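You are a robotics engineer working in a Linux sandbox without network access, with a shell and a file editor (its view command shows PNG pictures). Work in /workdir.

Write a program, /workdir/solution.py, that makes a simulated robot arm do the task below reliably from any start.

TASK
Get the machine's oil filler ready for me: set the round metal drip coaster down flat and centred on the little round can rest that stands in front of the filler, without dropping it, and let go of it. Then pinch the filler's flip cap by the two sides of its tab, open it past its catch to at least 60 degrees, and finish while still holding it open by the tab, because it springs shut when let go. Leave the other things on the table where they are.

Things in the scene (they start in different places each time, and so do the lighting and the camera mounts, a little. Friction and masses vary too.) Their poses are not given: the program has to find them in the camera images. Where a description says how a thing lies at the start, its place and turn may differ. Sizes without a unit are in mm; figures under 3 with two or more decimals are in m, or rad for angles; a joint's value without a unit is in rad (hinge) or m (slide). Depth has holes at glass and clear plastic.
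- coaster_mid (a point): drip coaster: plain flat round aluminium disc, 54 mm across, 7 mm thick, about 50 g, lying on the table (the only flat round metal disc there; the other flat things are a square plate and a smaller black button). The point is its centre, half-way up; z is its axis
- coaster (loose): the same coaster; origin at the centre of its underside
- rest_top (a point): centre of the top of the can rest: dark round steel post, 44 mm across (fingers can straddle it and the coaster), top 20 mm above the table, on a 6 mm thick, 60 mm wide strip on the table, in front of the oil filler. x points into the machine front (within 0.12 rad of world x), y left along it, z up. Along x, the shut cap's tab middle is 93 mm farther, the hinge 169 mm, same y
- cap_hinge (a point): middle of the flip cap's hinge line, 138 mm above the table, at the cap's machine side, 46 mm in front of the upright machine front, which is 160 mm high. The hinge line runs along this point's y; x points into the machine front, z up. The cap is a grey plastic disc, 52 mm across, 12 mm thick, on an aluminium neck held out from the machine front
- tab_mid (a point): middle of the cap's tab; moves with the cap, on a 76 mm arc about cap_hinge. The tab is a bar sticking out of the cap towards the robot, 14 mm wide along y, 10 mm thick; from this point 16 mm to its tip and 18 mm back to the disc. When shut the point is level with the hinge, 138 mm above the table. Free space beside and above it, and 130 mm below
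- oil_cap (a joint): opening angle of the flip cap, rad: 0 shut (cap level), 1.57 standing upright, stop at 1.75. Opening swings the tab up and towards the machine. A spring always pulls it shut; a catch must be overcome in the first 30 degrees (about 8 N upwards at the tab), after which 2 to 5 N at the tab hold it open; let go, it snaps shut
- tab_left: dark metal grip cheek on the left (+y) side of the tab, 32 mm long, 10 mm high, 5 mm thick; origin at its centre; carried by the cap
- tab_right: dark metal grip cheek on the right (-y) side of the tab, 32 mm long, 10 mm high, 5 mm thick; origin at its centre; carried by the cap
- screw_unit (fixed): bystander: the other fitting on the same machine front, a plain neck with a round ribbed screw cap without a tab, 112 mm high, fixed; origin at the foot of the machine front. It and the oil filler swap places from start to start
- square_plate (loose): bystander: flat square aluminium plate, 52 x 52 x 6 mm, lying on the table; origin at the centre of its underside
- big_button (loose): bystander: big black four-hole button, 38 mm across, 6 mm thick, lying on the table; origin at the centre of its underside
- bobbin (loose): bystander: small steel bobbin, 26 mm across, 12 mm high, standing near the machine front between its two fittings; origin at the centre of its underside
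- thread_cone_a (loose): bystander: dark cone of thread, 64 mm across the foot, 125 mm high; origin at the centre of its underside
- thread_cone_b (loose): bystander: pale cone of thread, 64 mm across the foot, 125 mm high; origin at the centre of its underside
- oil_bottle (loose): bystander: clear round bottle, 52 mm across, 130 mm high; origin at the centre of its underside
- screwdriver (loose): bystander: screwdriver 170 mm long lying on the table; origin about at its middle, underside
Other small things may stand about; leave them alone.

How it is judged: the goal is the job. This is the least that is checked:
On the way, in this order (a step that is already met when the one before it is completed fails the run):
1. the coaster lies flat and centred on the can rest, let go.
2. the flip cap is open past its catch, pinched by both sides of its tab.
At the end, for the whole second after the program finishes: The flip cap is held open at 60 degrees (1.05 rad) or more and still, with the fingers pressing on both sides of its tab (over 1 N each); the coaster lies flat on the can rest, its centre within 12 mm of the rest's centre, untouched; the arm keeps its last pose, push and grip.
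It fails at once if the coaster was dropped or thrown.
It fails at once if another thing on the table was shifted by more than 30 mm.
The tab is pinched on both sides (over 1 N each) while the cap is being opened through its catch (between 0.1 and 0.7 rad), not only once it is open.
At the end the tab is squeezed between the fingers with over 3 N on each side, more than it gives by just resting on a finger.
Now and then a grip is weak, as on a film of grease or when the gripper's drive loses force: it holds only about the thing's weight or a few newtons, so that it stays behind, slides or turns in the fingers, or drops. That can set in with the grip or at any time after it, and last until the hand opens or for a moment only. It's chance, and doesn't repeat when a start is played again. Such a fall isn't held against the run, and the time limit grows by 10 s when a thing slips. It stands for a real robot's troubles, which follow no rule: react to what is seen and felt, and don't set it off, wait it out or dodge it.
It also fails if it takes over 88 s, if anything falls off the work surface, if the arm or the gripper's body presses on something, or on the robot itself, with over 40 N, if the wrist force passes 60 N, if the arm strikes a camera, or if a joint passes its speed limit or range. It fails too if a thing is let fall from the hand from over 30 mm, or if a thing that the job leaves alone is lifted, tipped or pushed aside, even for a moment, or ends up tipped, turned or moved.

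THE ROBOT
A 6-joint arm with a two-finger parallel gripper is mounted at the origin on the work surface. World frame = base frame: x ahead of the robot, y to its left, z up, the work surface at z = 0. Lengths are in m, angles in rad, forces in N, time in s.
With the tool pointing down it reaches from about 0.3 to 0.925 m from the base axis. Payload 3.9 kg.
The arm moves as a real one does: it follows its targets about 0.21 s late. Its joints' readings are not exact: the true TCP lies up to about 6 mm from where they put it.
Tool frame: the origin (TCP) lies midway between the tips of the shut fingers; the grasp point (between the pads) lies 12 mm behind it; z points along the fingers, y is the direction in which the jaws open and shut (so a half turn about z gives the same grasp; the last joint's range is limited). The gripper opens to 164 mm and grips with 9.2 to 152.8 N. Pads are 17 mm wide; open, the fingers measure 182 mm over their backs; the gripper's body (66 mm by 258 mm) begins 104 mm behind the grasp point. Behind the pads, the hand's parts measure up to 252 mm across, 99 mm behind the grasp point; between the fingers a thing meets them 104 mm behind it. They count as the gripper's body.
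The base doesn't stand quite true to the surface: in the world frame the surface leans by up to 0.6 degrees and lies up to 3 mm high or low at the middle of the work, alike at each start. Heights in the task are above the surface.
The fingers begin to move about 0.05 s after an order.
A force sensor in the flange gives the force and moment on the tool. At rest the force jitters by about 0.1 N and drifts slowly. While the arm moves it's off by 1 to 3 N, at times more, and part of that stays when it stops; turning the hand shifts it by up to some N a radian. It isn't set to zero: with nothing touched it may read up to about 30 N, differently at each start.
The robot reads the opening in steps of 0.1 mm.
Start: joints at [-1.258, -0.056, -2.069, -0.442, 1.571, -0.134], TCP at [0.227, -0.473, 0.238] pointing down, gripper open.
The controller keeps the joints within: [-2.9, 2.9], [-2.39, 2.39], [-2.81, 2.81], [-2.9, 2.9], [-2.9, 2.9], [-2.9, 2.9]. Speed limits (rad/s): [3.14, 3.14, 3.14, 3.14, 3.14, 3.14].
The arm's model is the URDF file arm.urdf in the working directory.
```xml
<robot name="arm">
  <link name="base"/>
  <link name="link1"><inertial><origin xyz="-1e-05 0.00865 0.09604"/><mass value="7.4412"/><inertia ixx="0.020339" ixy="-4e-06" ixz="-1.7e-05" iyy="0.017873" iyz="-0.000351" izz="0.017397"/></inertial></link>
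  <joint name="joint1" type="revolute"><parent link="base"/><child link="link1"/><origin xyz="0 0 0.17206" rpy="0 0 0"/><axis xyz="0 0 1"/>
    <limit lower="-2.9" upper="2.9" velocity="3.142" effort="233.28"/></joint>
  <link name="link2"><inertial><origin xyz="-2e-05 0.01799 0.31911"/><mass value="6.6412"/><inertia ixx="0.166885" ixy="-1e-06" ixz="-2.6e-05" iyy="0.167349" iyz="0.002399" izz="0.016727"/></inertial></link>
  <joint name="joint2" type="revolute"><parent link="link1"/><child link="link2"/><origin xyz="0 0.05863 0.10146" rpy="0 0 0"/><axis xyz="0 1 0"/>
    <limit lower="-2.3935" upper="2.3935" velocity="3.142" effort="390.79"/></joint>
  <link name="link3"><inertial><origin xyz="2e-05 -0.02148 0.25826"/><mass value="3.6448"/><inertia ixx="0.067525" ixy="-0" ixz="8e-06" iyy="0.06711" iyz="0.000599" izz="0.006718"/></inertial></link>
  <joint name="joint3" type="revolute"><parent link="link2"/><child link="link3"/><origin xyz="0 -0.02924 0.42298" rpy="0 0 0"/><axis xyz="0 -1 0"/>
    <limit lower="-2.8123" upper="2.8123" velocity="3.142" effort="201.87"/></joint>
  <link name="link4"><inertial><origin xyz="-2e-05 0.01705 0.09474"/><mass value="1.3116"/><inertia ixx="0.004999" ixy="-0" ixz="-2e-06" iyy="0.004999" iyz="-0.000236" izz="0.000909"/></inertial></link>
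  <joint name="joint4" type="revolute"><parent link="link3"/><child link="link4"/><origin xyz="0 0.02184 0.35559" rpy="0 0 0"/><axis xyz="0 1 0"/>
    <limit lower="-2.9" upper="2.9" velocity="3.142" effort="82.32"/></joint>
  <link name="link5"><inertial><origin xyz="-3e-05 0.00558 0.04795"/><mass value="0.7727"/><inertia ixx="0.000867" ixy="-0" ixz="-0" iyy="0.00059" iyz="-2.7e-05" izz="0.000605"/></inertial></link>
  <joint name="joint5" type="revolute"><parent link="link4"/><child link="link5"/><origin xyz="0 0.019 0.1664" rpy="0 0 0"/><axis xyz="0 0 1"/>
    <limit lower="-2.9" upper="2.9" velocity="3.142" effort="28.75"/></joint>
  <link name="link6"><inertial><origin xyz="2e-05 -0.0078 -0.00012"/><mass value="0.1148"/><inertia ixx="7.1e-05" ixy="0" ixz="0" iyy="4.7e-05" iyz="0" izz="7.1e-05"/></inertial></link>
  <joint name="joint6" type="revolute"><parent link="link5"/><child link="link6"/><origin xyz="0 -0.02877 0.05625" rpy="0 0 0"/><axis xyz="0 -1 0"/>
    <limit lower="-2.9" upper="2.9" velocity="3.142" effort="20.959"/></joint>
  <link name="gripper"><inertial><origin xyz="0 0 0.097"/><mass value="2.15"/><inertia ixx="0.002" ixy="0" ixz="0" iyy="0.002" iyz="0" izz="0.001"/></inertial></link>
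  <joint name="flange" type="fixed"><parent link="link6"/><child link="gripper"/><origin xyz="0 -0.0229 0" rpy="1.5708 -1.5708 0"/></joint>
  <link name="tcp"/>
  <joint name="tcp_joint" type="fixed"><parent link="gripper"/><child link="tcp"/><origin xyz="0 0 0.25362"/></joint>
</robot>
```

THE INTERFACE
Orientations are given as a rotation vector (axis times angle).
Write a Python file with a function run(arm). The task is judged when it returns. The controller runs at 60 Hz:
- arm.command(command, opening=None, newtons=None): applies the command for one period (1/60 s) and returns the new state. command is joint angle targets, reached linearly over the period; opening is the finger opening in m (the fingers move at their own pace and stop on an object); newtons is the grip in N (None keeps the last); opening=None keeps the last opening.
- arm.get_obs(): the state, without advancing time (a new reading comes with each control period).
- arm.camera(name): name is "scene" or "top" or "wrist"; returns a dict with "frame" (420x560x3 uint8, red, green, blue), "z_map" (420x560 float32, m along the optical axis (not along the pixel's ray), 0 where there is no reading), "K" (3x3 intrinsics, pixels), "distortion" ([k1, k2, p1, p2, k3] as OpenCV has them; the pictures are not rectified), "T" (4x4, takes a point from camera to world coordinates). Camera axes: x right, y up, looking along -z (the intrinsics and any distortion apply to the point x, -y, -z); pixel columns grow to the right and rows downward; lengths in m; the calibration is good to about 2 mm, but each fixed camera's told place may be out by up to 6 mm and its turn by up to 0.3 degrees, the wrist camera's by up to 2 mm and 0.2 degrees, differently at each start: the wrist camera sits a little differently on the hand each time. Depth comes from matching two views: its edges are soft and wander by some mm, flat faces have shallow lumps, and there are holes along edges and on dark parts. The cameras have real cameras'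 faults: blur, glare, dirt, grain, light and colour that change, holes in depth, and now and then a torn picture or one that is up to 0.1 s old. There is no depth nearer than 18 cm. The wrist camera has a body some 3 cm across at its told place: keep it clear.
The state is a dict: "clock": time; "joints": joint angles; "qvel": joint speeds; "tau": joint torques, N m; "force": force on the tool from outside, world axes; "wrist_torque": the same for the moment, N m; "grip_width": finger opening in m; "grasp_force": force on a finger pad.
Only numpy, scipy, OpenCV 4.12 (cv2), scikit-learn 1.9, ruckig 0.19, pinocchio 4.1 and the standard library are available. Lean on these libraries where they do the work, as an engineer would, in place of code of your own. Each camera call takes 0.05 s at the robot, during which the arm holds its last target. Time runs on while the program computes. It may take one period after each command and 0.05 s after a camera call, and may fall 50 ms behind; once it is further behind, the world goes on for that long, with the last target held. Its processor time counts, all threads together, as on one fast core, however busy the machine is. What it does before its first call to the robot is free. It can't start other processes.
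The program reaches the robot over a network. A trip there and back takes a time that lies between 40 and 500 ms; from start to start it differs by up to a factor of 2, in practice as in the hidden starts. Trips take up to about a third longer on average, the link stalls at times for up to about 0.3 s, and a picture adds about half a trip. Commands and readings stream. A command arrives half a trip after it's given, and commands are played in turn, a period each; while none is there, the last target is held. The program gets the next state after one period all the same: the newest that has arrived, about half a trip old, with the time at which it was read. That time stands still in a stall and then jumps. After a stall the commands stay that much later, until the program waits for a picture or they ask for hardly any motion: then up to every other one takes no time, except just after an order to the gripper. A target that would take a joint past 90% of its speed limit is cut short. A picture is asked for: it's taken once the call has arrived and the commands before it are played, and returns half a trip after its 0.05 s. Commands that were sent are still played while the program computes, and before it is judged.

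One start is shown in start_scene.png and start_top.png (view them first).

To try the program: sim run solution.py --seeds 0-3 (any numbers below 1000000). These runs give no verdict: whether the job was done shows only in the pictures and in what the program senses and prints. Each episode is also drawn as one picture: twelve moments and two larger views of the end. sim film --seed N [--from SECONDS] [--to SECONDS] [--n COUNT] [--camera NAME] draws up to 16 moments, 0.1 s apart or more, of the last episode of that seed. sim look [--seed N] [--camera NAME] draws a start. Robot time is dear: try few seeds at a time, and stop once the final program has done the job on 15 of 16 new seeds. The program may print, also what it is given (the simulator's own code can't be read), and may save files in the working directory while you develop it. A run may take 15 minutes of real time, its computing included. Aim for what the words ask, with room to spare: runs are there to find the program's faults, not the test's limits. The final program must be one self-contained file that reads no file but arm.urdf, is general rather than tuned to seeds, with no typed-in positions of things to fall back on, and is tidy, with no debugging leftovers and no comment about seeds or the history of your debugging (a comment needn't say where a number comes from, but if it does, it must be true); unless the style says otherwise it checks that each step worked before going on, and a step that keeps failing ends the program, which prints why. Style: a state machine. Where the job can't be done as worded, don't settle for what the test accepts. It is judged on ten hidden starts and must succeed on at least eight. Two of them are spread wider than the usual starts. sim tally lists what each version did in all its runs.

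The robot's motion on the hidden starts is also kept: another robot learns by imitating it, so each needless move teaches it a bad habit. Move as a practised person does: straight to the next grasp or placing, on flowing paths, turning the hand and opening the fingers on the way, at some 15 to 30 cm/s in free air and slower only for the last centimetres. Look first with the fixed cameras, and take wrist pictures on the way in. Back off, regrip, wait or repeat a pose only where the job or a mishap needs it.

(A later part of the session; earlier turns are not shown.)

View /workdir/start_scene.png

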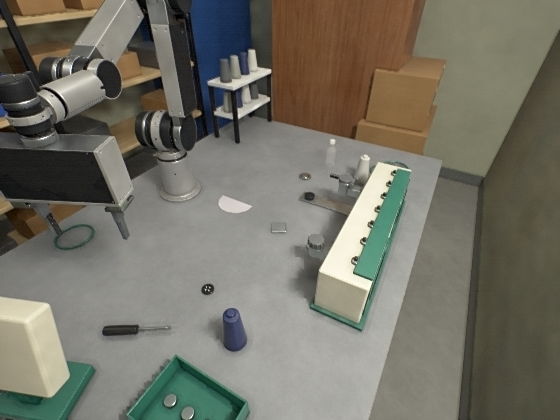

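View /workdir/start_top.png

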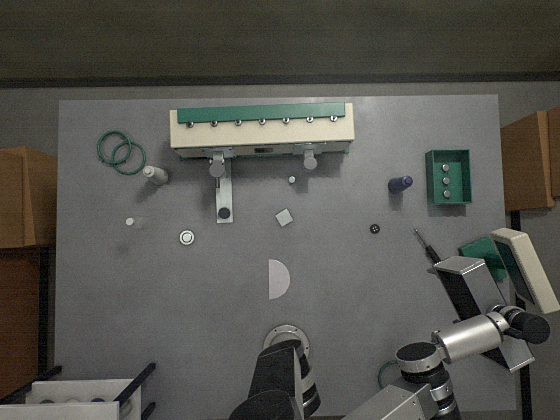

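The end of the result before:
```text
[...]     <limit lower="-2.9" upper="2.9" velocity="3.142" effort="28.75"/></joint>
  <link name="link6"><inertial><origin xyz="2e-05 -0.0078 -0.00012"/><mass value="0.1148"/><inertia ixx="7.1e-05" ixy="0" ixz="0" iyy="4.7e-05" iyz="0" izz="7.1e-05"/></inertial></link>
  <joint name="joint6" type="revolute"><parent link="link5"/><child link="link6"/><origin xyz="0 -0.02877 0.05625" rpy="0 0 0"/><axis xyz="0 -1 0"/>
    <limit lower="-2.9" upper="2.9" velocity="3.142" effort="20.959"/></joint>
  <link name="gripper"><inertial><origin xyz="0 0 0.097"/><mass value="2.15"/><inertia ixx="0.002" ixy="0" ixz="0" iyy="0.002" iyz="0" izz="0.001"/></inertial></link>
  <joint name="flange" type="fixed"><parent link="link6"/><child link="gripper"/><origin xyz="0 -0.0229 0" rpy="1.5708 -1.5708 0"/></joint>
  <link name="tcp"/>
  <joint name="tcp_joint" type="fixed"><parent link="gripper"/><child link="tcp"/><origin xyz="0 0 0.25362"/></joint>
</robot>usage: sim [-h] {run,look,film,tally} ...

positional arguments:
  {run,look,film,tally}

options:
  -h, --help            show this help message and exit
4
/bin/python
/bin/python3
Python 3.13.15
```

```bash
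cd /workdir; for c in run look film tally; do sim $c --help; done; ls pics; python -c "import matplotlib; print(matplotlib.__version__)"; pip list 2>/dev/null
```

```text
usage: sim run [-h] [--seeds SEEDS] [--film] program

positional arguments:
  program

options:
  -h, --help     show this help message and exit
  --seeds SEEDS
  --film
usage: sim look [-h] [--seed SEED] [--camera CAMERA]

options:
  -h, --help       show this help message and exit
  --seed SEED
  --camera CAMERA
usage: sim film [-h] [--seed SEED] [--from START] [--to STOP] [--n N]
                [--camera CAMERA]

options:
  -h, --help       show this help message and exit
  --seed SEED
  --from START
  --to STOP
  --n N
  --camera CAMERA
usage: sim tally [-h] [program]

positional arguments:
  program

options:
  -h, --help  show this help message and exit
Traceback (most recent call last):
  File "<string>", line 1, in <module>
    import matplotlib; print(matplotlib.__version__)
    ^^^^^^^^^^^^^^^^^
ModuleNotFoundError: No module named 'matplotlib'
```

```bash
cd /workdir; mkdir -p dev data; cat > dev/cap.py <<'E'
import pickle, time, os, numpy as np
def run(arm):
    d={'obs':arm.get_obs()}
    print(d['obs'])
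    for n in ['top','scene','wrist','top','scene']:
        d.setdefault(n,[]).append(arm.camera(n)); print(n, arm.get_obs()['clock'])
    for n in ['top','scene','wrist']:
        c=d[n][0]; print(n,c['K'],c['distortion'],c['T'], list(c.keys()))
    k=len([f for f in os.listdir('data') if f.startswith('cap')])
    pickle.dump(d,open('data/cap%d_%d.pkl'%(k,int(abs(d['obs']['force'][0])*1000)),'wb'))
E
time sim run dev/cap.py --seeds 0-0; ls data pics
```

```text
seed 0: ran (3.23 s)
  peaks (forces smoothed over 0.04 s; joint_speed as a share of its limit): {'wrist_N': 0.04, 'joint_speed': 0.0}
  printed:
    {'clock': 0.0, 'joints': array([-1.25820136, -0.05623718, -2.06953707, -0.44137828,  1.57080253,
           -0.13420475]), 'qvel': array([ 6.70681820e-04, -8.76633002e-04, -1.44520517e-03, -1.17366515e-03,
           -1.04418191e-03, -5.32556888e-05]), 'tau': array([-1.78735997e-02, -3.18472923e+01,  2.94052060e+01, -7.77576175e+00,
           -1.92345730e-02,  4.78381311e-03]), 'force': array([  5.91631378,  11.21580923, -18.77657021]), 'wrist_torque': array([ 0.3531624 , -0.02506758,  0.09683845]), 'grasp_force': 0.0, 'grip_width': 0.164088}
    top 0.2833
    scene 0.6583
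    wrist 1.0333
    top 1.425
    scene 1.8167
    top [[334.5125   0.     281.8625]
     [  0.     334.5125 215.45  ]
     [  0.       0.       1.    ]] [0. 0. 0. 0. 0.] [[-0.00738101  0.9956161  -0.0932422   0.39279186]
     [-0.99993479 -0.00653595  0.00936518  0.00902527]
     [ 0.0087147   0.09330524  0.99559941  1.23897111]
     [ 0.          0.          0.          1.        ]] ['frame', 'z_map', 'K', 'distortion', 'T']
    scene [[305.08333333   0.         279.79166667]
     [  0.         305.08333333 209.79166667]
     [  0.           0.           1.        ]] [0. 0. 0. 0. 0.] [[ 0.89025251 -0.29778171  0.34463971  0.85368437]
     [ 0.45545879  0.57740168 -0.67761685 -0.70826391]
     [ 0.00278635  0.76021928  0.64966059  0.78854968]
     [ 0.          0.          0.          1.        ]] ['frame', 'z_map', 'K', 'distortion', 'T']
    wrist [[343.5075    0.      277.67125]
     [  0.      342.60625 212.4225 ]
     [  0.        0.        1.     ]] [-5.113e-02  5.475e-02 -3.000e-05  4.200e-04 -1.768e-02] [[-9.01791071e-01  4.24142400e-01  8.29221836e-02  2.72091461e-01]
     [-4.32171847e-01 -8.84768668e-01 -1.74390077e-01 -5.26612072e-01]
     [-5.99275917e-04 -1.93100048e-01  9.81178889e-01  4.70804829e-01]
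     [ 0.00000000e+00  0.00000000e+00  0.00000000e+00  1.00000000e+00]] ['frame', 'z_map', 'K', 'distortion', 'T']
1 run
data:
cap0_5916.pkl

pics:

real	0m4.352s
user	0m0.024s
sys	0m0.012s
```

```bash
cd /workdir; sed -i 's/^    print(d/    #print(d/; s/^        c=d\[n\]\[0\]; print.*/        pass/; s/; print(n, arm.get_obs.*$/; t=arm.get_obs()["clock"]/' dev/cap.py; sed -i "s/    k=len/    print(t)\n    k=len/" dev/cap.py;  for s in 1 2 3 4 5 6 7; do sim run dev/cap.py --seeds $s-$s; done; ls data pics
cat > dev/show.py <<'E'
import pickle,glob,cv2,numpy as np
fs=sorted(glob.glob('data/cap*.pkl'),key=lambda f:int(f[8:].split('_')[0]))
for n in ['top','scene']:
    ims=[pickle.load(open(f,'rb'))[n][0]['frame'][:,:,::-1] for f in fs[:8]]
    cv2.imwrite('pics/all_%s.png'%n,np.vstack([np.hstack(ims[i:i+3]+[ims[0]*0]*(3-len(ims[i:i+3]))) for i in (0,3,6)]))
E
python dev/show.py
```

View /workdir/pics/all_top.png

View /workdir/pics/all_scene.png

```text
seed 1: ran (2.68 s)
  peaks (forces smoothed over 0.04 s; joint_speed as a share of its limit): {'wrist_N': 0.04, 'joint_speed': 0.0}
  printed:
    1.3083
1 run
seed 2: ran (2.63 s)
  peaks (forces smoothed over 0.04 s; joint_speed as a share of its limit): {'wrist_N': 0.04, 'joint_speed': 0.0}
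  printed:
    1.2583
1 run
seed 3: ran (2.83 s)
  peaks (forces smoothed over 0.04 s; joint_speed as a share of its limit): {'wrist_N': 0.04, 'joint_speed': 0.0}
  printed:
    1.45
1 run
seed 4: ran (3.05 s)
  peaks (forces smoothed over 0.04 s; joint_speed as a share of its limit): {'wrist_N': 0.04, 'joint_speed': 0.0}
  printed:
    1.65
1 run
seed 5: ran (2.98 s)
  peaks (forces smoothed over 0.04 s; joint_speed as a share of its limit): {'wrist_N': 0.04, 'joint_speed': 0.0}
  printed:
    1.5833
1 run
seed 6: ran (3.2 s)
  peaks (forces smoothed over 0.04 s; joint_speed as a share of its limit): {'wrist_N': 0.04, 'joint_speed': 0.0}
  printed:
    1.8
1 run
seed 7: ran (3.44 s)
  peaks (forces smoothed over 0.04 s; joint_speed as a share of its limit): {'wrist_N': 0.04, 'joint_speed': 0.0}
  printed:
    2.0167
1 run
data:
cap0_5916.pkl
cap1_1627.pkl
cap2_443.pkl
cap3_5327.pkl
cap4_13354.pkl
cap5_2501.pkl
cap6_5790.pkl
cap7_3156.pkl

pics:
```

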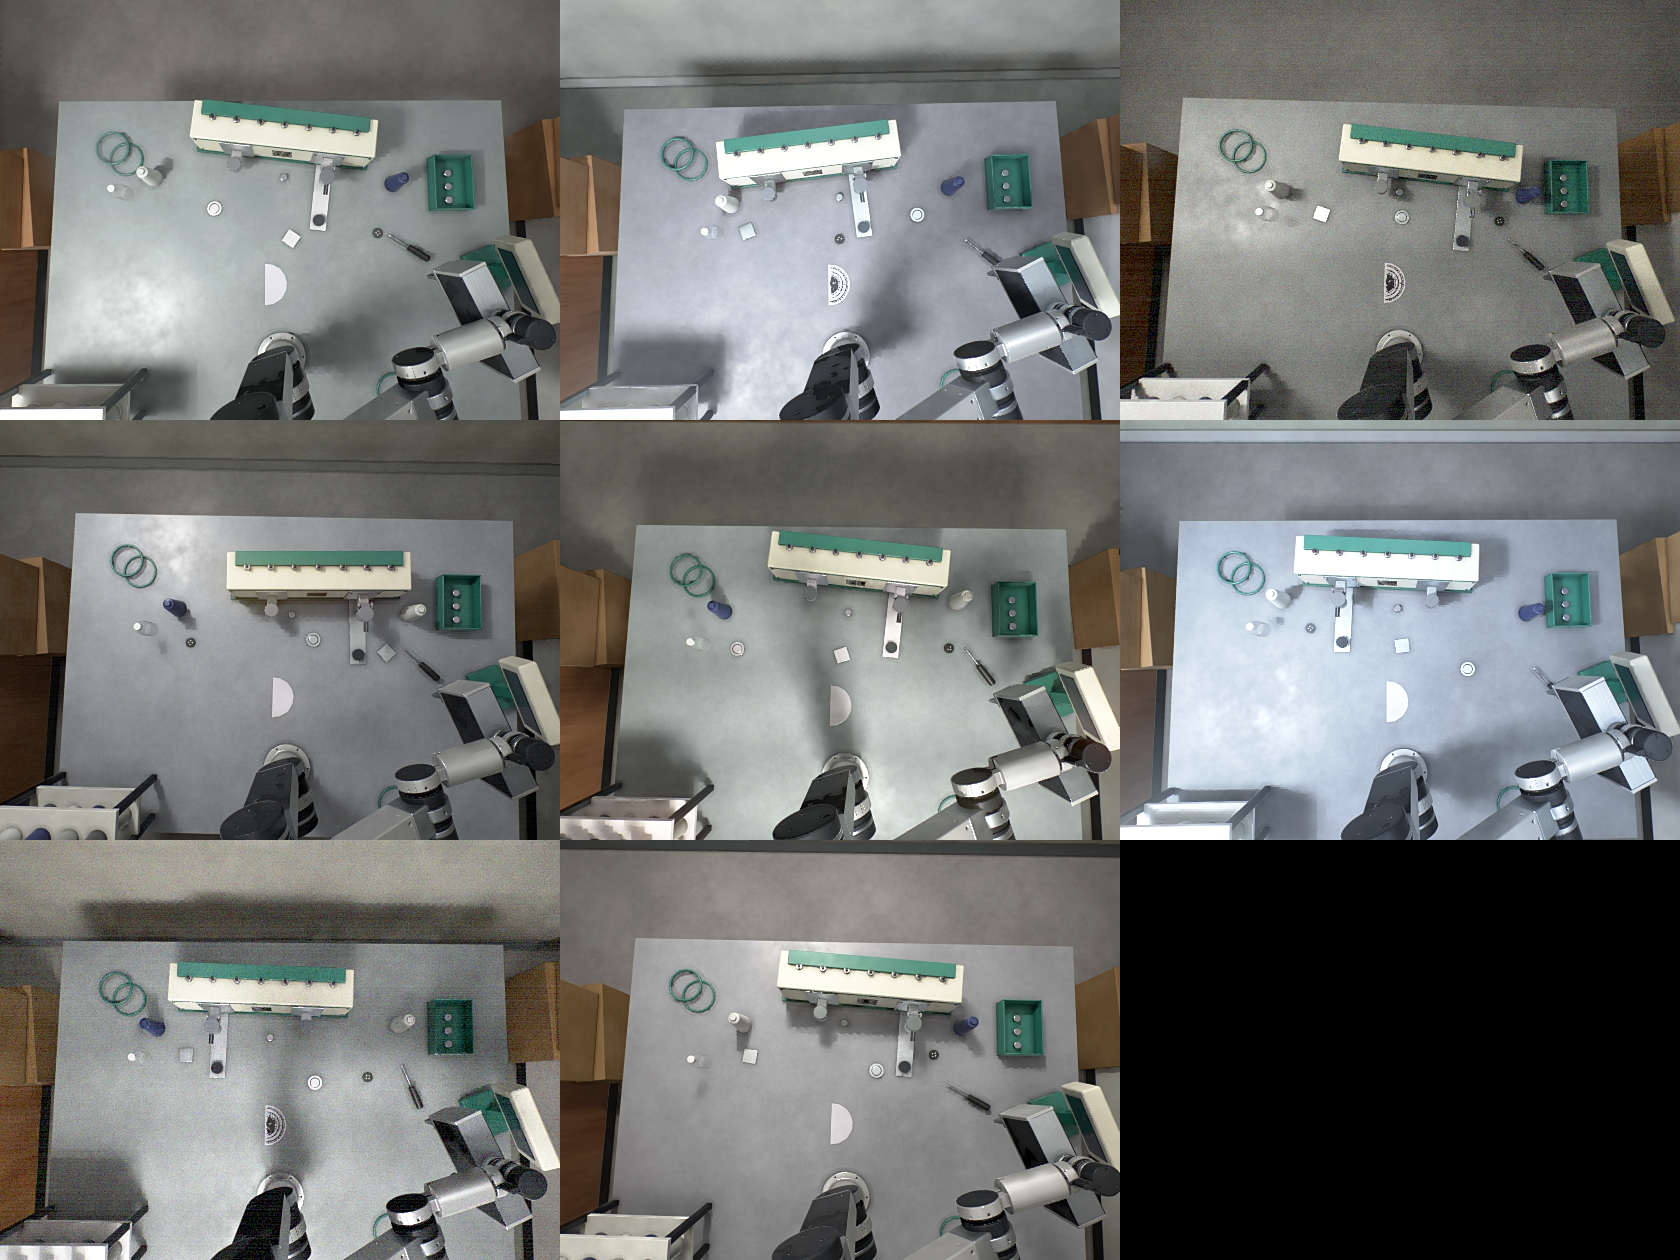

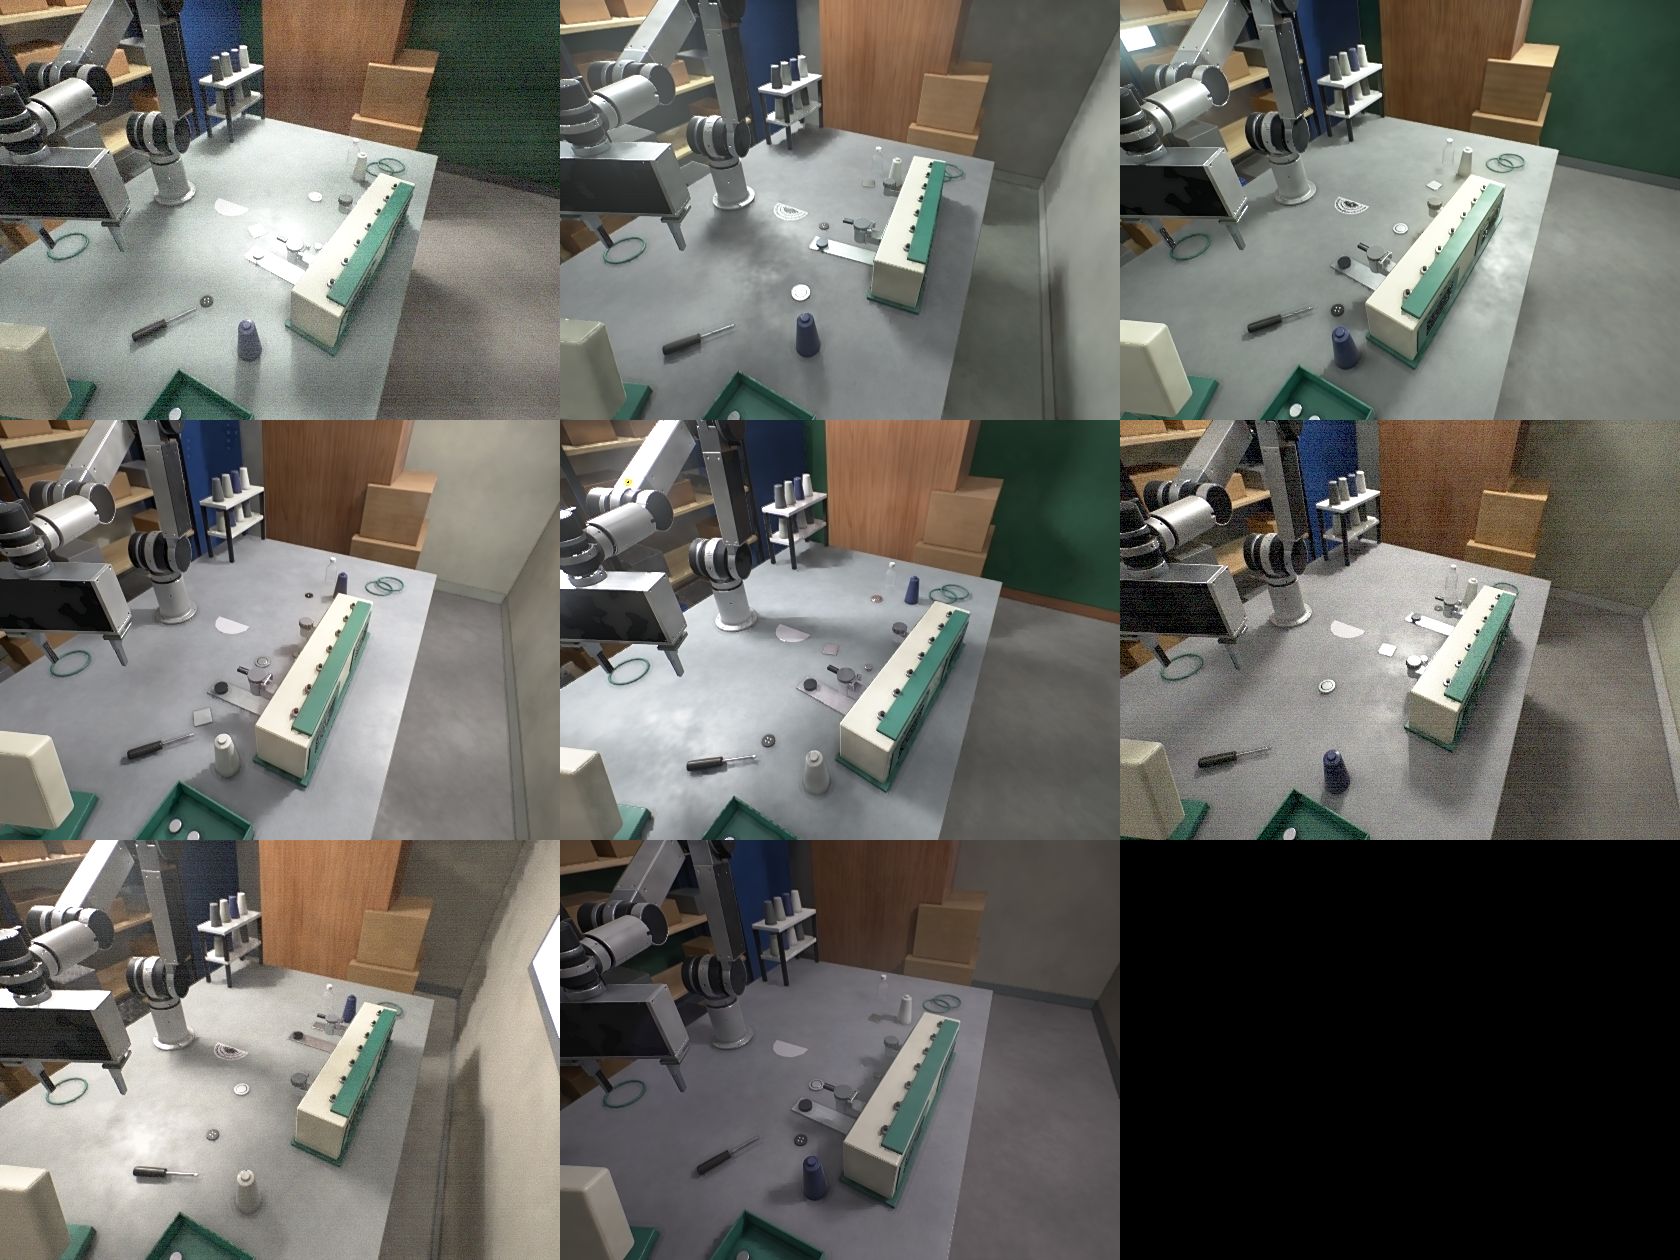

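```bash
cd /workdir; cat > dev/u.py <<'E'
import pickle,glob,cv2,numpy as np
def caps():
    fs=sorted(glob.glob('data/cap*.pkl'),key=lambda f:int(f[8:].split('_')[0]))
    return [pickle.load(open(f,'rb')) for f in fs]
def cloud(c):
    h,w=c['z_map'].shape
    uv=np.stack(np.meshgrid(np.arange(w),np.arange(h)),-1).astype(np.float64).reshape(-1,1,2)
    n=cv2.undistortPoints(uv,c['K'],np.array(c['distortion'])).reshape(h,w,2)
    z=c['z_map']
    p=np.stack([n[...,0]*z,-n[...,1]*z,-z],-1)
    P=p@c['T'][:3,:3].T+c['T'][:3,3]
    P[z==0]=np.nan
    return P
def hm(P,lo,hi):
    z=P[...,2]
    im=cv2.applyColorMap(np.clip(np.nan_to_num((z-lo)/(hi-lo))*255,0,255).astype(np.uint8),cv2.COLORMAP_TURBO)
    im[np.isnan(z)]=0
    return im
E
cat > dev/show2.py <<'E'
import sys; sys.path.insert(0,'dev')
from u import *
C=caps()
rows=[]
for i in (0,2,6):
    c=C[i]['top'][0]; P=cloud(c)
    s=(slice(90,270),slice(130,430))
    rows.append(np.hstack([cv2.resize(x[s],None,fx=2.2,fy=2.2,interpolation=cv2.INTER_CUBIC) for x in (c['frame'][:,:,::-1],hm(P,-.015,.03),hm(P,0,.2))]))
cv2.imwrite('pics/a.png',np.vstack(rows))
E
python dev/show2.py
```

View /workdir/pics/a.png

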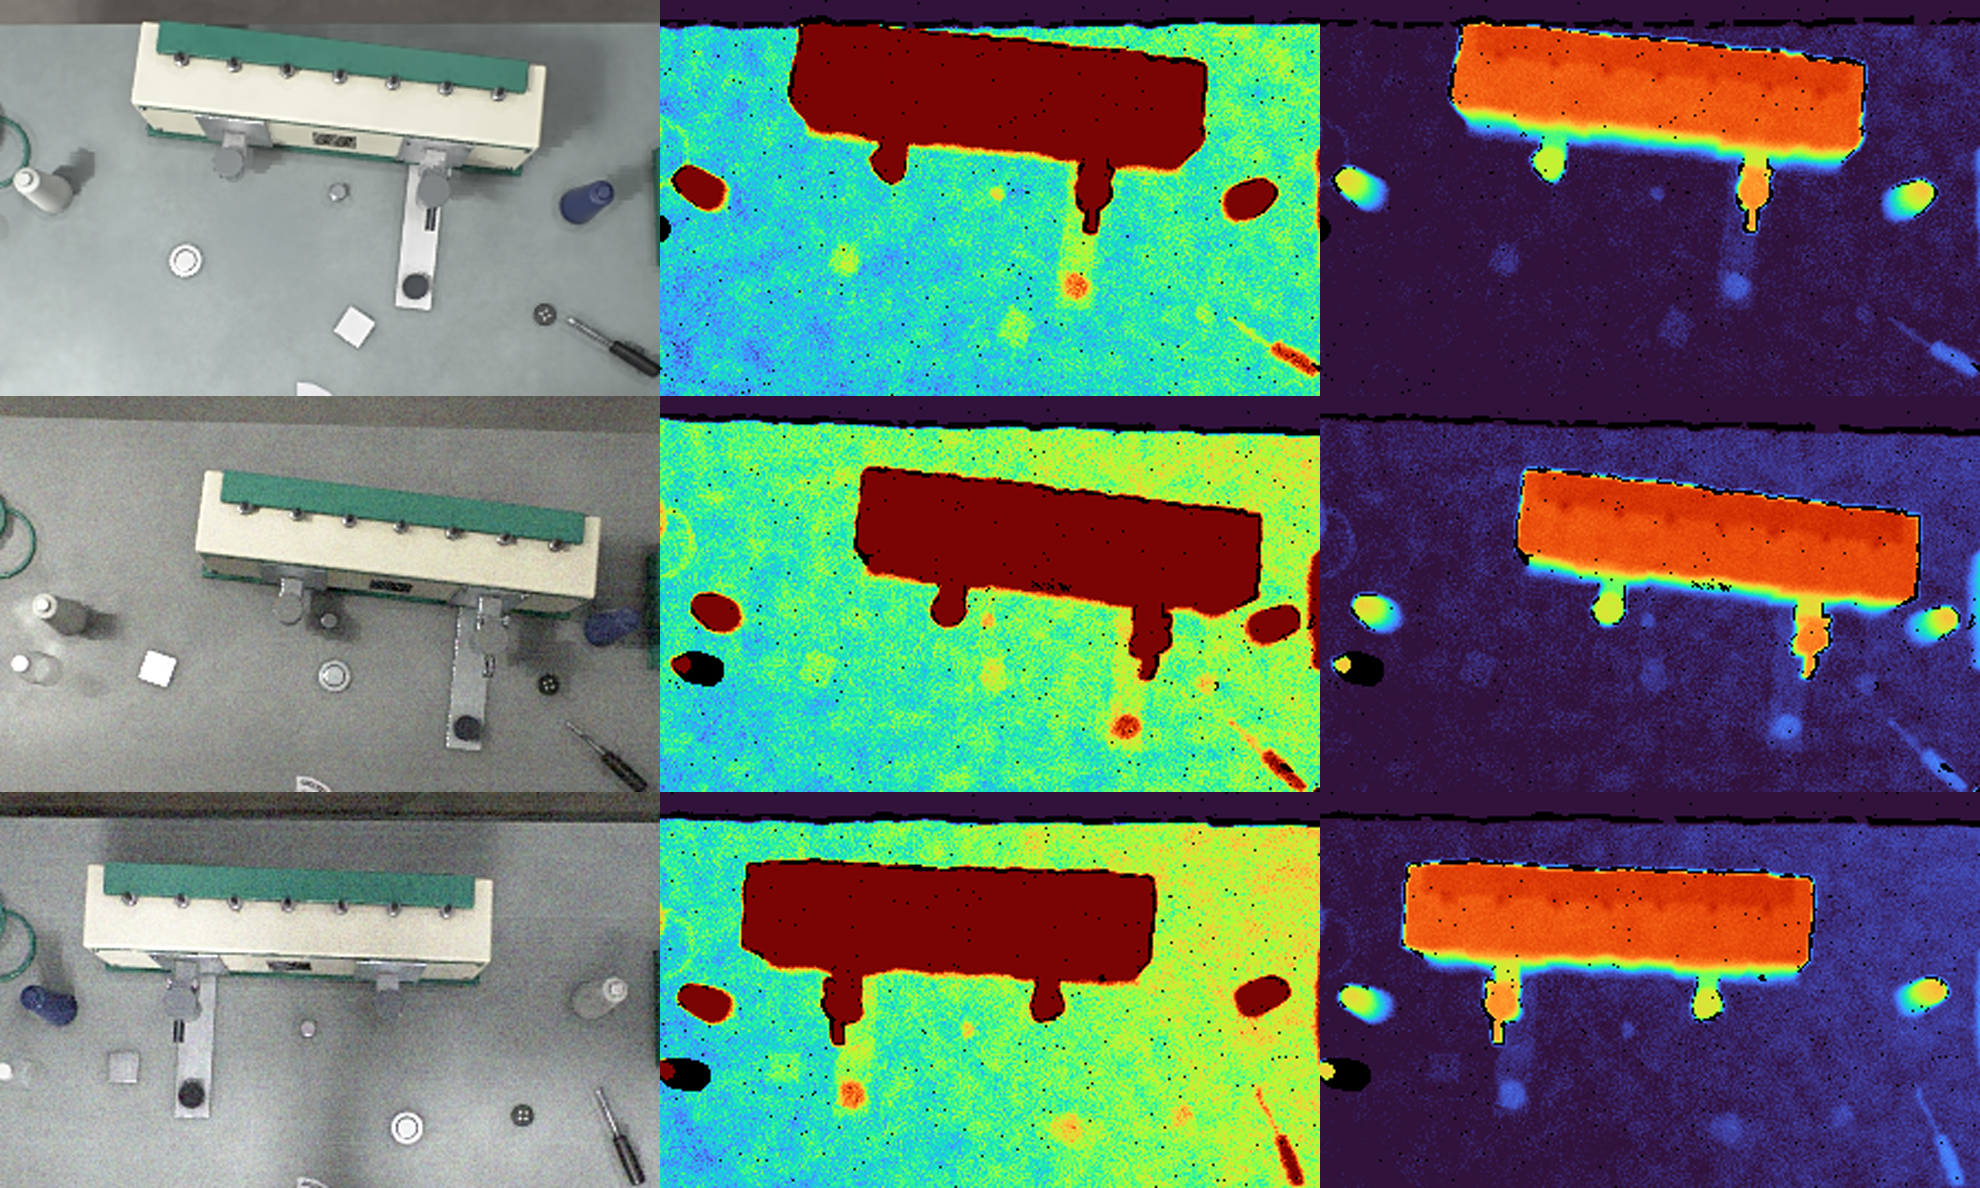

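```bash
cd /workdir; cat > dev/k.py <<'E'
import sys; sys.path.insert(0,'dev')
from u import *
import pinocchio as pin
np.set_printoptions(precision=4,suppress=True,linewidth=150)
m=pin.buildModelFromUrdf('arm.urdf'); d=m.createData(); f=m.getFrameId('tcp')
C=caps()
for c in C:
    pin.framesForwardKinematics(m,d,c['obs']['joints']); T=d.oMf[f].homogeneous
    X=np.linalg.inv(T)@c['wrist'][0]['T']
    print(c['obs']['joints'],X[:3,3],X[:3,2], c['top'][0]['T'][:3,3])
print(T); print(X)
rows=[]
for i in (0,2,6):
    c=C[i]['wrist'][0]; P=cloud(c)
    rows.append(np.hstack([c['frame'][:,:,::-1],hm(P,-.01,.01),hm(P,0,.4)]))
cv2.imwrite('pics/a.png',np.vstack(rows))
E
python dev/k.py
```

View /workdir/pics/a.png

```text
[-1.2582 -0.0562 -2.0695 -0.4414  1.5708 -0.1342] [ 0.0676 -0.0178 -0.2329] [ 0.192   0.0004 -0.9814] [0.3928 0.009  1.239 ]
[-1.2582 -0.0562 -2.0695 -0.4414  1.5708 -0.1342] [ 0.0676 -0.0178 -0.2329] [ 0.192   0.0004 -0.9814] [0.3752 0.0197 1.2599]
[-1.2582 -0.0562 -2.0695 -0.4414  1.5708 -0.1342] [ 0.0676 -0.0178 -0.2329] [ 0.192   0.0004 -0.9814] [0.3866 0.0367 1.2651]
[-1.2582 -0.0562 -2.0695 -0.4414  1.5708 -0.1342] [ 0.0676 -0.0178 -0.2329] [ 0.192   0.0004 -0.9814] [0.3996 0.0199 1.2662]
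[-1.2582 -0.0562 -2.0695 -0.4414  1.5708 -0.1342] [ 0.0676 -0.0178 -0.2329] [ 0.192   0.0004 -0.9814] [0.3762 0.0067 1.2633]
[-1.2582 -0.0562 -2.0695 -0.4414  1.5708 -0.1342] [ 0.0676 -0.0178 -0.2329] [ 0.192   0.0004 -0.9814] [0.3852 0.0315 1.2509]
[-1.2582 -0.0562 -2.0695 -0.4414  1.5708 -0.1342] [ 0.0676 -0.0178 -0.2329] [ 0.192   0.0004 -0.9814] [0.4123 0.0055 1.2536]
[-1.2582 -0.0562 -2.0695 -0.4414  1.5708 -0.1342] [ 0.0676 -0.0178 -0.2329] [ 0.192   0.0004 -0.9814] [0.3721 0.0102 1.2439]
[[ 0.4321 -0.9018 -0.0003  0.2267]
 [-0.9018 -0.4321  0.0011 -0.4731]
 [-0.0011 -0.0002 -1.      0.238 ]
 [ 0.      0.      0.      1.    ]]
[[ 0.0001  0.9814  0.192   0.0676]
 [ 1.     -0.0002  0.0004 -0.0178]
 [ 0.0004  0.192  -0.9814 -0.2329]
 [ 0.      0.      0.      1.    ]]
```

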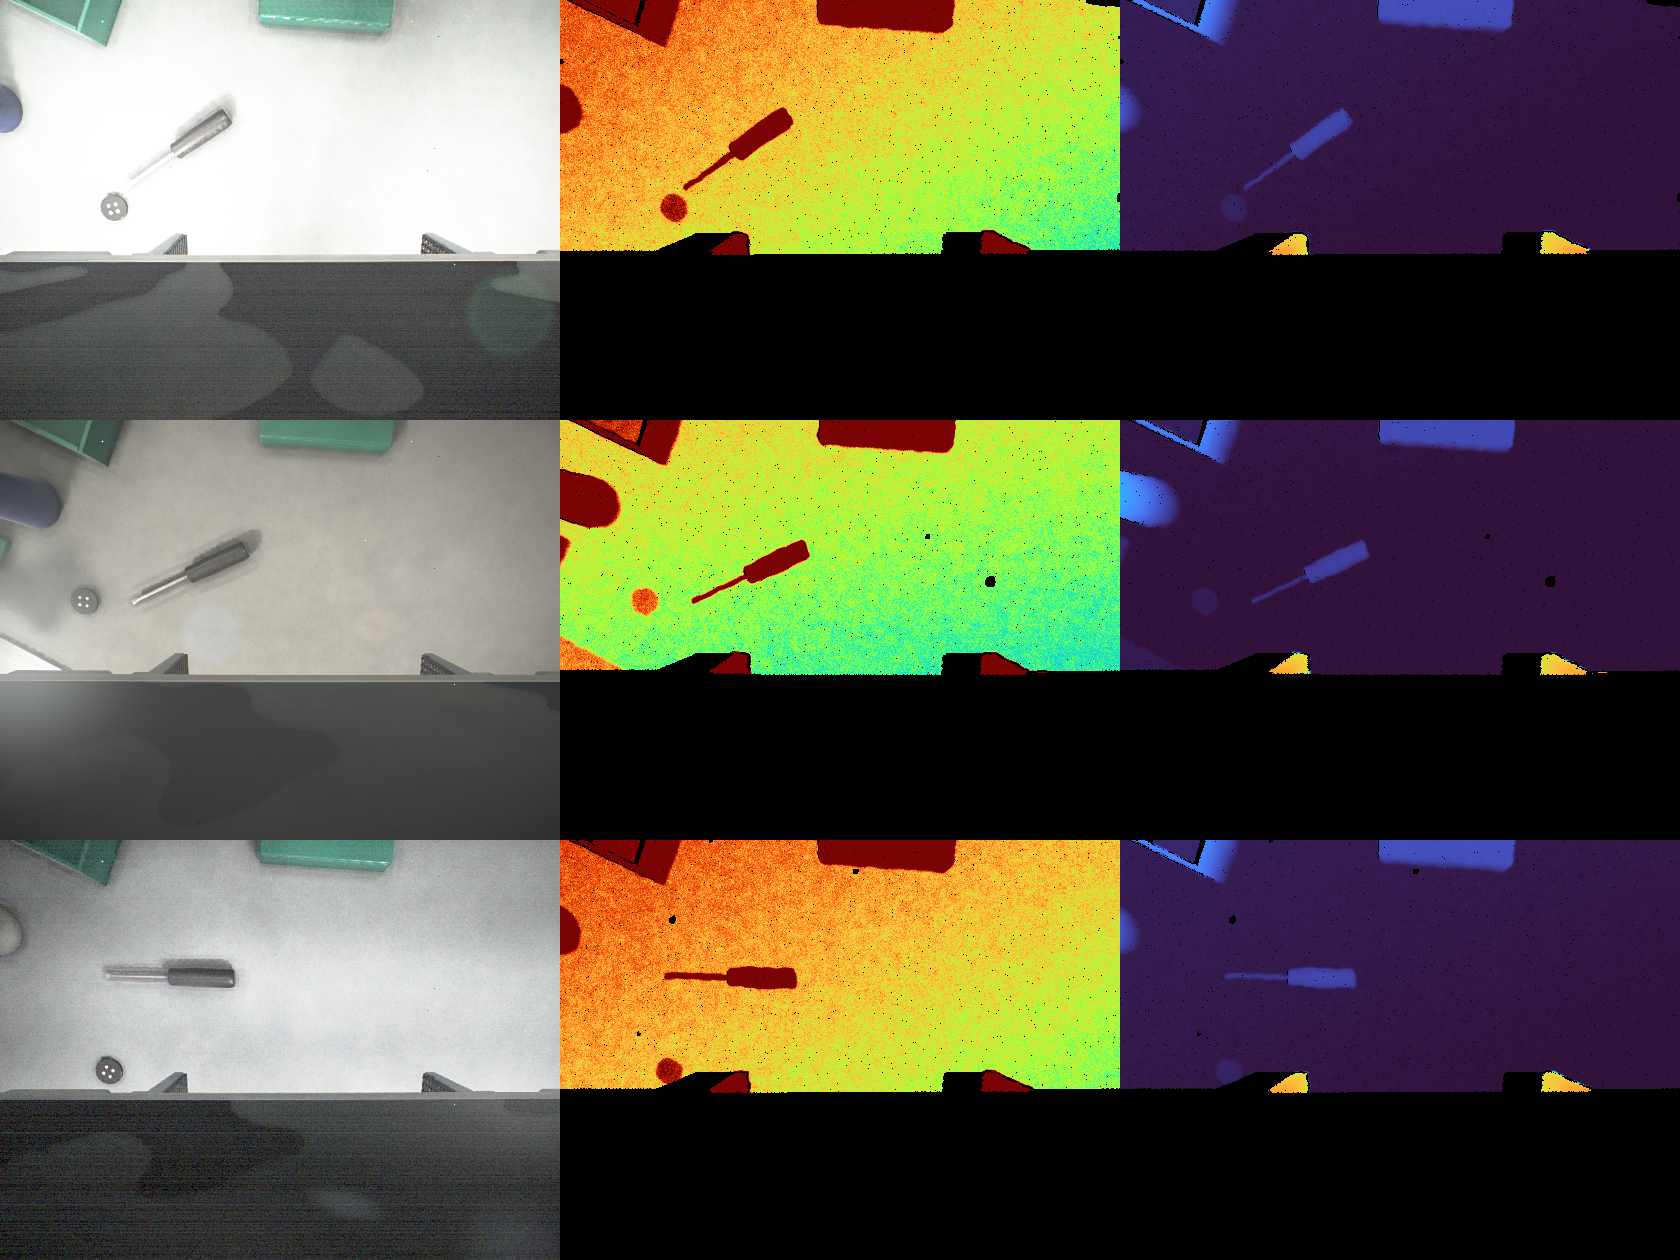

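```bash
cd /workdir; cat > dev/per.py <<'E'
import cv2, numpy as np
from scipy import ndimage
cv2.setNumThreads(1)
COASTER_R, COASTER_H = 0.027, 0.007
REST_R, REST_H = 0.022, 0.020
class View:
    _rays = {}
    def __init__(self, shot):
        self.frame, self.K, self.T = shot["frame"], shot["K"], shot["T"]
        self.dist = np.asarray(shot["distortion"], float)
        depth = shot["z_map"]
        key = self.K.tobytes()
        if key not in self._rays:
            v, u = np.indices(depth.shape, np.float32)
            n = cv2.undistortPoints(np.dstack([u, v]).reshape(-1, 1, 2), self.K, self.dist).reshape(*depth.shape, 2)
            self._rays[key] = np.dstack([n[..., 0], -n[..., 1], -np.ones_like(u)])
        self.valid = depth > 0
        self.rays = cv2.transform(self._rays[key], self.T[:3, :3])
        self.xyz = self.rays * np.where(self.valid, depth, np.nan)[..., None] + self.T[:3, 3].astype(np.float32)
        self.plane = self._fit_table()
        self.xy = self.xyz[..., :2]
        self.height = self.xyz[..., 2] - self.xy @ self.plane[:2].astype(np.float32) - np.float32(self.plane[2])
    def _fit_table(self):
        p = self.xyz[::4, ::4].reshape(-1, 3)
        p = p[(abs(p[:, 2]) < 0.03) & (p[:, 0] > 0.1) & (np.hypot(p[:, 0], p[:, 1]) < 0.8)]
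        A = np.c_[p[:, :2], np.ones(len(p))]
        err = p[:, 2] - np.median(p[:, 2])
        for _ in range(5):
            keep = abs(err) < 3 * np.median(abs(err))
            plane = np.linalg.lstsq(A[keep], p[keep, 2], rcond=None)[0]
            err = p[:, 2] - A @ plane
        return plane
    def plan_view(self, image, origin, size, cell, height):
        """image resampled on a level grid: row = x, column = y"""
        a, b, c = self.plane
        grid = np.array([[0, cell, origin[0]], [cell, 0, origin[1]], [b*cell, a*cell, a*origin[0]+b*origin[1]+c+height], [0,0,1]])
        H = np.diag([1, -1, -1]) @ (np.linalg.inv(self.T) @ grid)[:3]
        mx, my = cv2.initUndistortRectifyMap(self.K, self.dist, np.linalg.inv(H), np.eye(3), size[::-1], cv2.CV_32FC1)
        return cv2.remap(image, mx, my, cv2.INTER_CUBIC if image.dtype==np.uint8 else cv2.INTER_LINEAR)

def ring(r0, r1, cell):
    n = int(r1 / cell) + 1
    x, y = np.mgrid[-n:n + 1, -n:n + 1] * cell
    r = np.hypot(x, y)
    k = ((r >= r0) & (r <= r1)).astype(np.float32)
    return k / k.sum(), np.arctan2(y, x).astype(np.float32)

def coaster_maps(view):
    cell, origin, size = 0.002, np.array([0.15, -0.6]), (300, 600)
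    grey = view.plan_view(cv2.cvtColor(view.frame, cv2.COLOR_RGB2GRAY), origin, size, cell, COASTER_H).astype(np.float32)
    h = view.plan_view(np.clip(np.nan_to_num(view.height),-0.01,0.03), origin, size, cell, COASTER_H)
    grey = cv2.GaussianBlur(grey, (0, 0), 1.0)
    gx, gy = cv2.Sobel(grey, -1, 0, 1), cv2.Sobel(grey, -1, 1, 0)
    power = gx * gx + gy * gy
    power = power + 4*np.median(power)
    c2, s2 = (gx * gx - gy * gy) / power, 2 * gx * gy / power
    def radial(r0,r1):
        k, ang = ring(r0, r1, cell)
        return cv2.filter2D(c2, -1, k * np.cos(2 * ang)) + cv2.filter2D(s2, -1, k * np.sin(2 * ang))
    rim = radial(COASTER_R - 0.003, COASTER_R + 0.003)
    inner = radial(0.008, 0.022)
    step = cv2.filter2D(h, -1, ring(0, 0.022, cell)[0]) - cv2.filter2D(h, -1, ring(0.033, 0.045, cell)[0])
    return grey,h,rim,inner,step,origin,cell
E
cat > dev/t1.py <<'E'
import sys,time; sys.path.insert(0,'dev')
from u import *
from per import *
rows=[]
for i,c in enumerate(caps()):
  for j in (0,1):
    t=time.time(); v=View(c['top'][j]); t1=time.time()
    g,h,rim,inner,step,o,cell=coaster_maps(v)
    pk=np.argwhere((rim==ndimage.maximum_filter(rim,15))&(rim>.15)&(step>0.001))
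    pk=sorted(pk,key=lambda p:-rim[tuple(p)])[:5]
    print(i,j,'%.3f %.3f'%(t1-t,time.time()-t1),np.round(v.plane,4),' | '.join('(%.3f %.3f) r%.2f i%.2f s%.1f'%(*(o+p*cell),rim[tuple(p)],inner[tuple(p)],step[tuple(p)]*1e3) for p in pk))
  rows.append(np.hstack([cv2.resize(np.clip(x[max(0,p[0]-25):p[0]+25,max(0,p[1]-25):p[1]+25],0,255).astype(np.uint8),(200,200),interpolation=cv2.INTER_CUBIC) for p in (pk*3)[:3] for x in (g,h*1e4+80)]))
cv2.imwrite('pics/a.png',np.vstack(rows))
E
python dev/t1.py
```

View /workdir/pics/a.png

```text
0 0 0.038 0.072 [ 0.0047 -0.0052 -0.0029] (0.538 0.250) r0.94 i0.61 s8.1 | (0.490 -0.132) r0.74 i0.57 s13.2 | (0.654 -0.172) r0.64 i0.05 s17.5 | (0.624 -0.412) r0.63 i0.16 s19.8 | (0.426 -0.034) r0.60 i0.21 s6.4
0 1 0.012 0.064 [ 0.0058 -0.0053 -0.0033] (0.538 0.250) r0.94 i0.61 s8.3 | (0.490 -0.132) r0.74 i0.57 s13.2 | (0.654 -0.172) r0.64 i0.05 s13.8 | (0.624 -0.410) r0.63 i0.17 s17.8 | (0.426 -0.034) r0.61 i0.21 s6.7
1 0 0.007 0.058 [ 0.0045 -0.0015 -0.0123] (0.504 -0.272) r0.95 i0.72 s8.0 | (0.462 -0.068) r0.72 i0.60 s14.3 | (0.624 -0.058) r0.54 i0.04 s14.9 | (0.456 0.372) r0.54 i0.08 s5.7 | (0.418 0.020) r0.51 i0.67 s4.1
1 1 0.006 0.069 [ 0.0055 -0.0014 -0.0126] (0.504 -0.272) r0.96 i0.72 s8.5 | (0.462 -0.068) r0.71 i0.59 s14.0 | (0.456 0.372) r0.54 i0.08 s6.2 | (0.624 -0.058) r0.53 i0.03 s15.8 | (0.416 0.018) r0.51 i0.57 s3.7
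2 0 0.008 0.070 [ 0.0094 -0.0064 -0.0018] (0.506 -0.002) r0.81 i0.54 s6.1 | (0.418 -0.230) r0.61 i0.30 s15.2 | (0.514 0.300) r0.59 i0.08 s4.6 | (0.592 0.454) r0.43 i0.04 s19.0 | (0.590 -0.462) r0.41 i0.04 s18.7
2 1 0.005 0.062 [ 0.0098 -0.0067 -0.0019] (0.506 -0.002) r0.82 i0.54 s5.5 | (0.418 -0.230) r0.61 i0.27 s15.6 | (0.514 0.300) r0.61 i0.09 s4.0 | (0.592 0.454) r0.42 i0.04 s19.8 | (0.588 -0.462) r0.39 i0.05 s17.6
3 0 0.005 0.059 [ 0.0061 -0.0102 -0.0017] (0.474 -0.092) r0.87 i0.68 s6.8 | (0.420 -0.260) r0.72 i0.48 s14.7 | (0.584 0.068) r0.69 i0.24 s22.2 | (0.578 -0.290) r0.67 i0.05 s12.4 | (0.578 0.418) r0.62 i0.12 s19.9
3 1 0.004 0.063 [ 0.0062 -0.0099 -0.0018] (0.474 -0.092) r0.86 i0.68 s5.9 | (0.420 -0.260) r0.71 i0.48 s15.5 | (0.584 0.068) r0.70 i0.27 s22.6 | (0.578 -0.290) r0.68 i0.04 s11.8 | (0.578 0.418) r0.61 i0.15 s19.5
4 0 0.005 0.071 [ 0.0044 -0.0071 -0.0118] (0.458 0.418) r0.80 i0.65 s6.3 | (0.472 -0.166) r0.79 i0.69 s15.1 | (0.598 0.470) r0.59 i0.12 s17.1 | (0.440 0.020) r0.55 i0.16 s5.7 | (0.632 -0.202) r0.53 i0.05 s14.6
4 1 0.006 0.067 [ 0.0055 -0.0067 -0.0123] (0.458 0.418) r0.80 i0.65 s6.0 | (0.472 -0.166) r0.79 i0.68 s14.5 | (0.598 0.470) r0.60 i0.13 s19.3 | (0.440 0.020) r0.56 i0.19 s7.4 | (0.208 0.034) r0.55 i0.16 s2.2
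5 0 0.007 0.059 [ 0.0051 -0.0061 -0.0077] (0.368 -0.242) r0.95 i0.58 s7.0 | (0.476 0.220) r0.62 i0.49 s16.0 | (0.456 0.002) r0.58 i0.14 s6.3 | (0.574 -0.468) r0.56 i0.17 s18.4 | (0.640 0.240) r0.55 i0.06 s14.0
5 1 0.007 0.061 [ 0.0062 -0.0059 -0.0081] (0.368 -0.242) r0.95 i0.59 s6.0 | (0.476 0.220) r0.63 i0.49 s16.0 | (0.456 0.002) r0.58 i0.15 s5.9 | (0.574 -0.468) r0.57 i0.16 s19.3 | (0.638 0.240) r0.55 i0.07 s13.4
6 0 0.006 0.065 [ 0.0081 -0.0108 -0.0004] (0.410 -0.128) r0.91 i0.63 s7.6 | (0.464 0.234) r0.75 i0.42 s15.5 | (0.604 0.462) r0.52 i-0.02 s18.1 | (0.250 0.030) r0.47 i0.13 s1.2 | (0.506 0.352) r0.44 i0.12 s4.6
6 1 0.006 0.069 [ 0.0088 -0.011  -0.0007] (0.410 -0.128) r0.89 i0.64 s7.0 | (0.464 0.234) r0.76 i0.36 s15.9 | (0.604 0.460) r0.53 i0.05 s17.5 | (0.506 0.352) r0.48 i0.09 s5.4 | (0.250 0.030) r0.46 i0.17 s2.6
7 0 0.005 0.068 [ 0.01   -0.0076 -0.0059] (0.454 -0.106) r0.89 i0.63 s7.4 | (0.468 -0.208) r0.75 i0.62 s15.0 | (0.666 0.112) r0.73 i0.34 s20.5 | (0.634 -0.244) r0.65 i0.05 s14.7 | (0.492 0.368) r0.62 i0.09 s5.1
7 1 0.007 0.071 [ 0.0104 -0.0076 -0.0061] (0.454 -0.106) r0.89 i0.63 s8.6 | (0.468 -0.208) r0.75 i0.62 s15.0 | (0.664 0.112) r0.73 i0.38 s21.4 | (0.634 -0.244) r0.66 i0.05 s14.9 | (0.492 0.368) r0.62 i0.08 s5.3
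```

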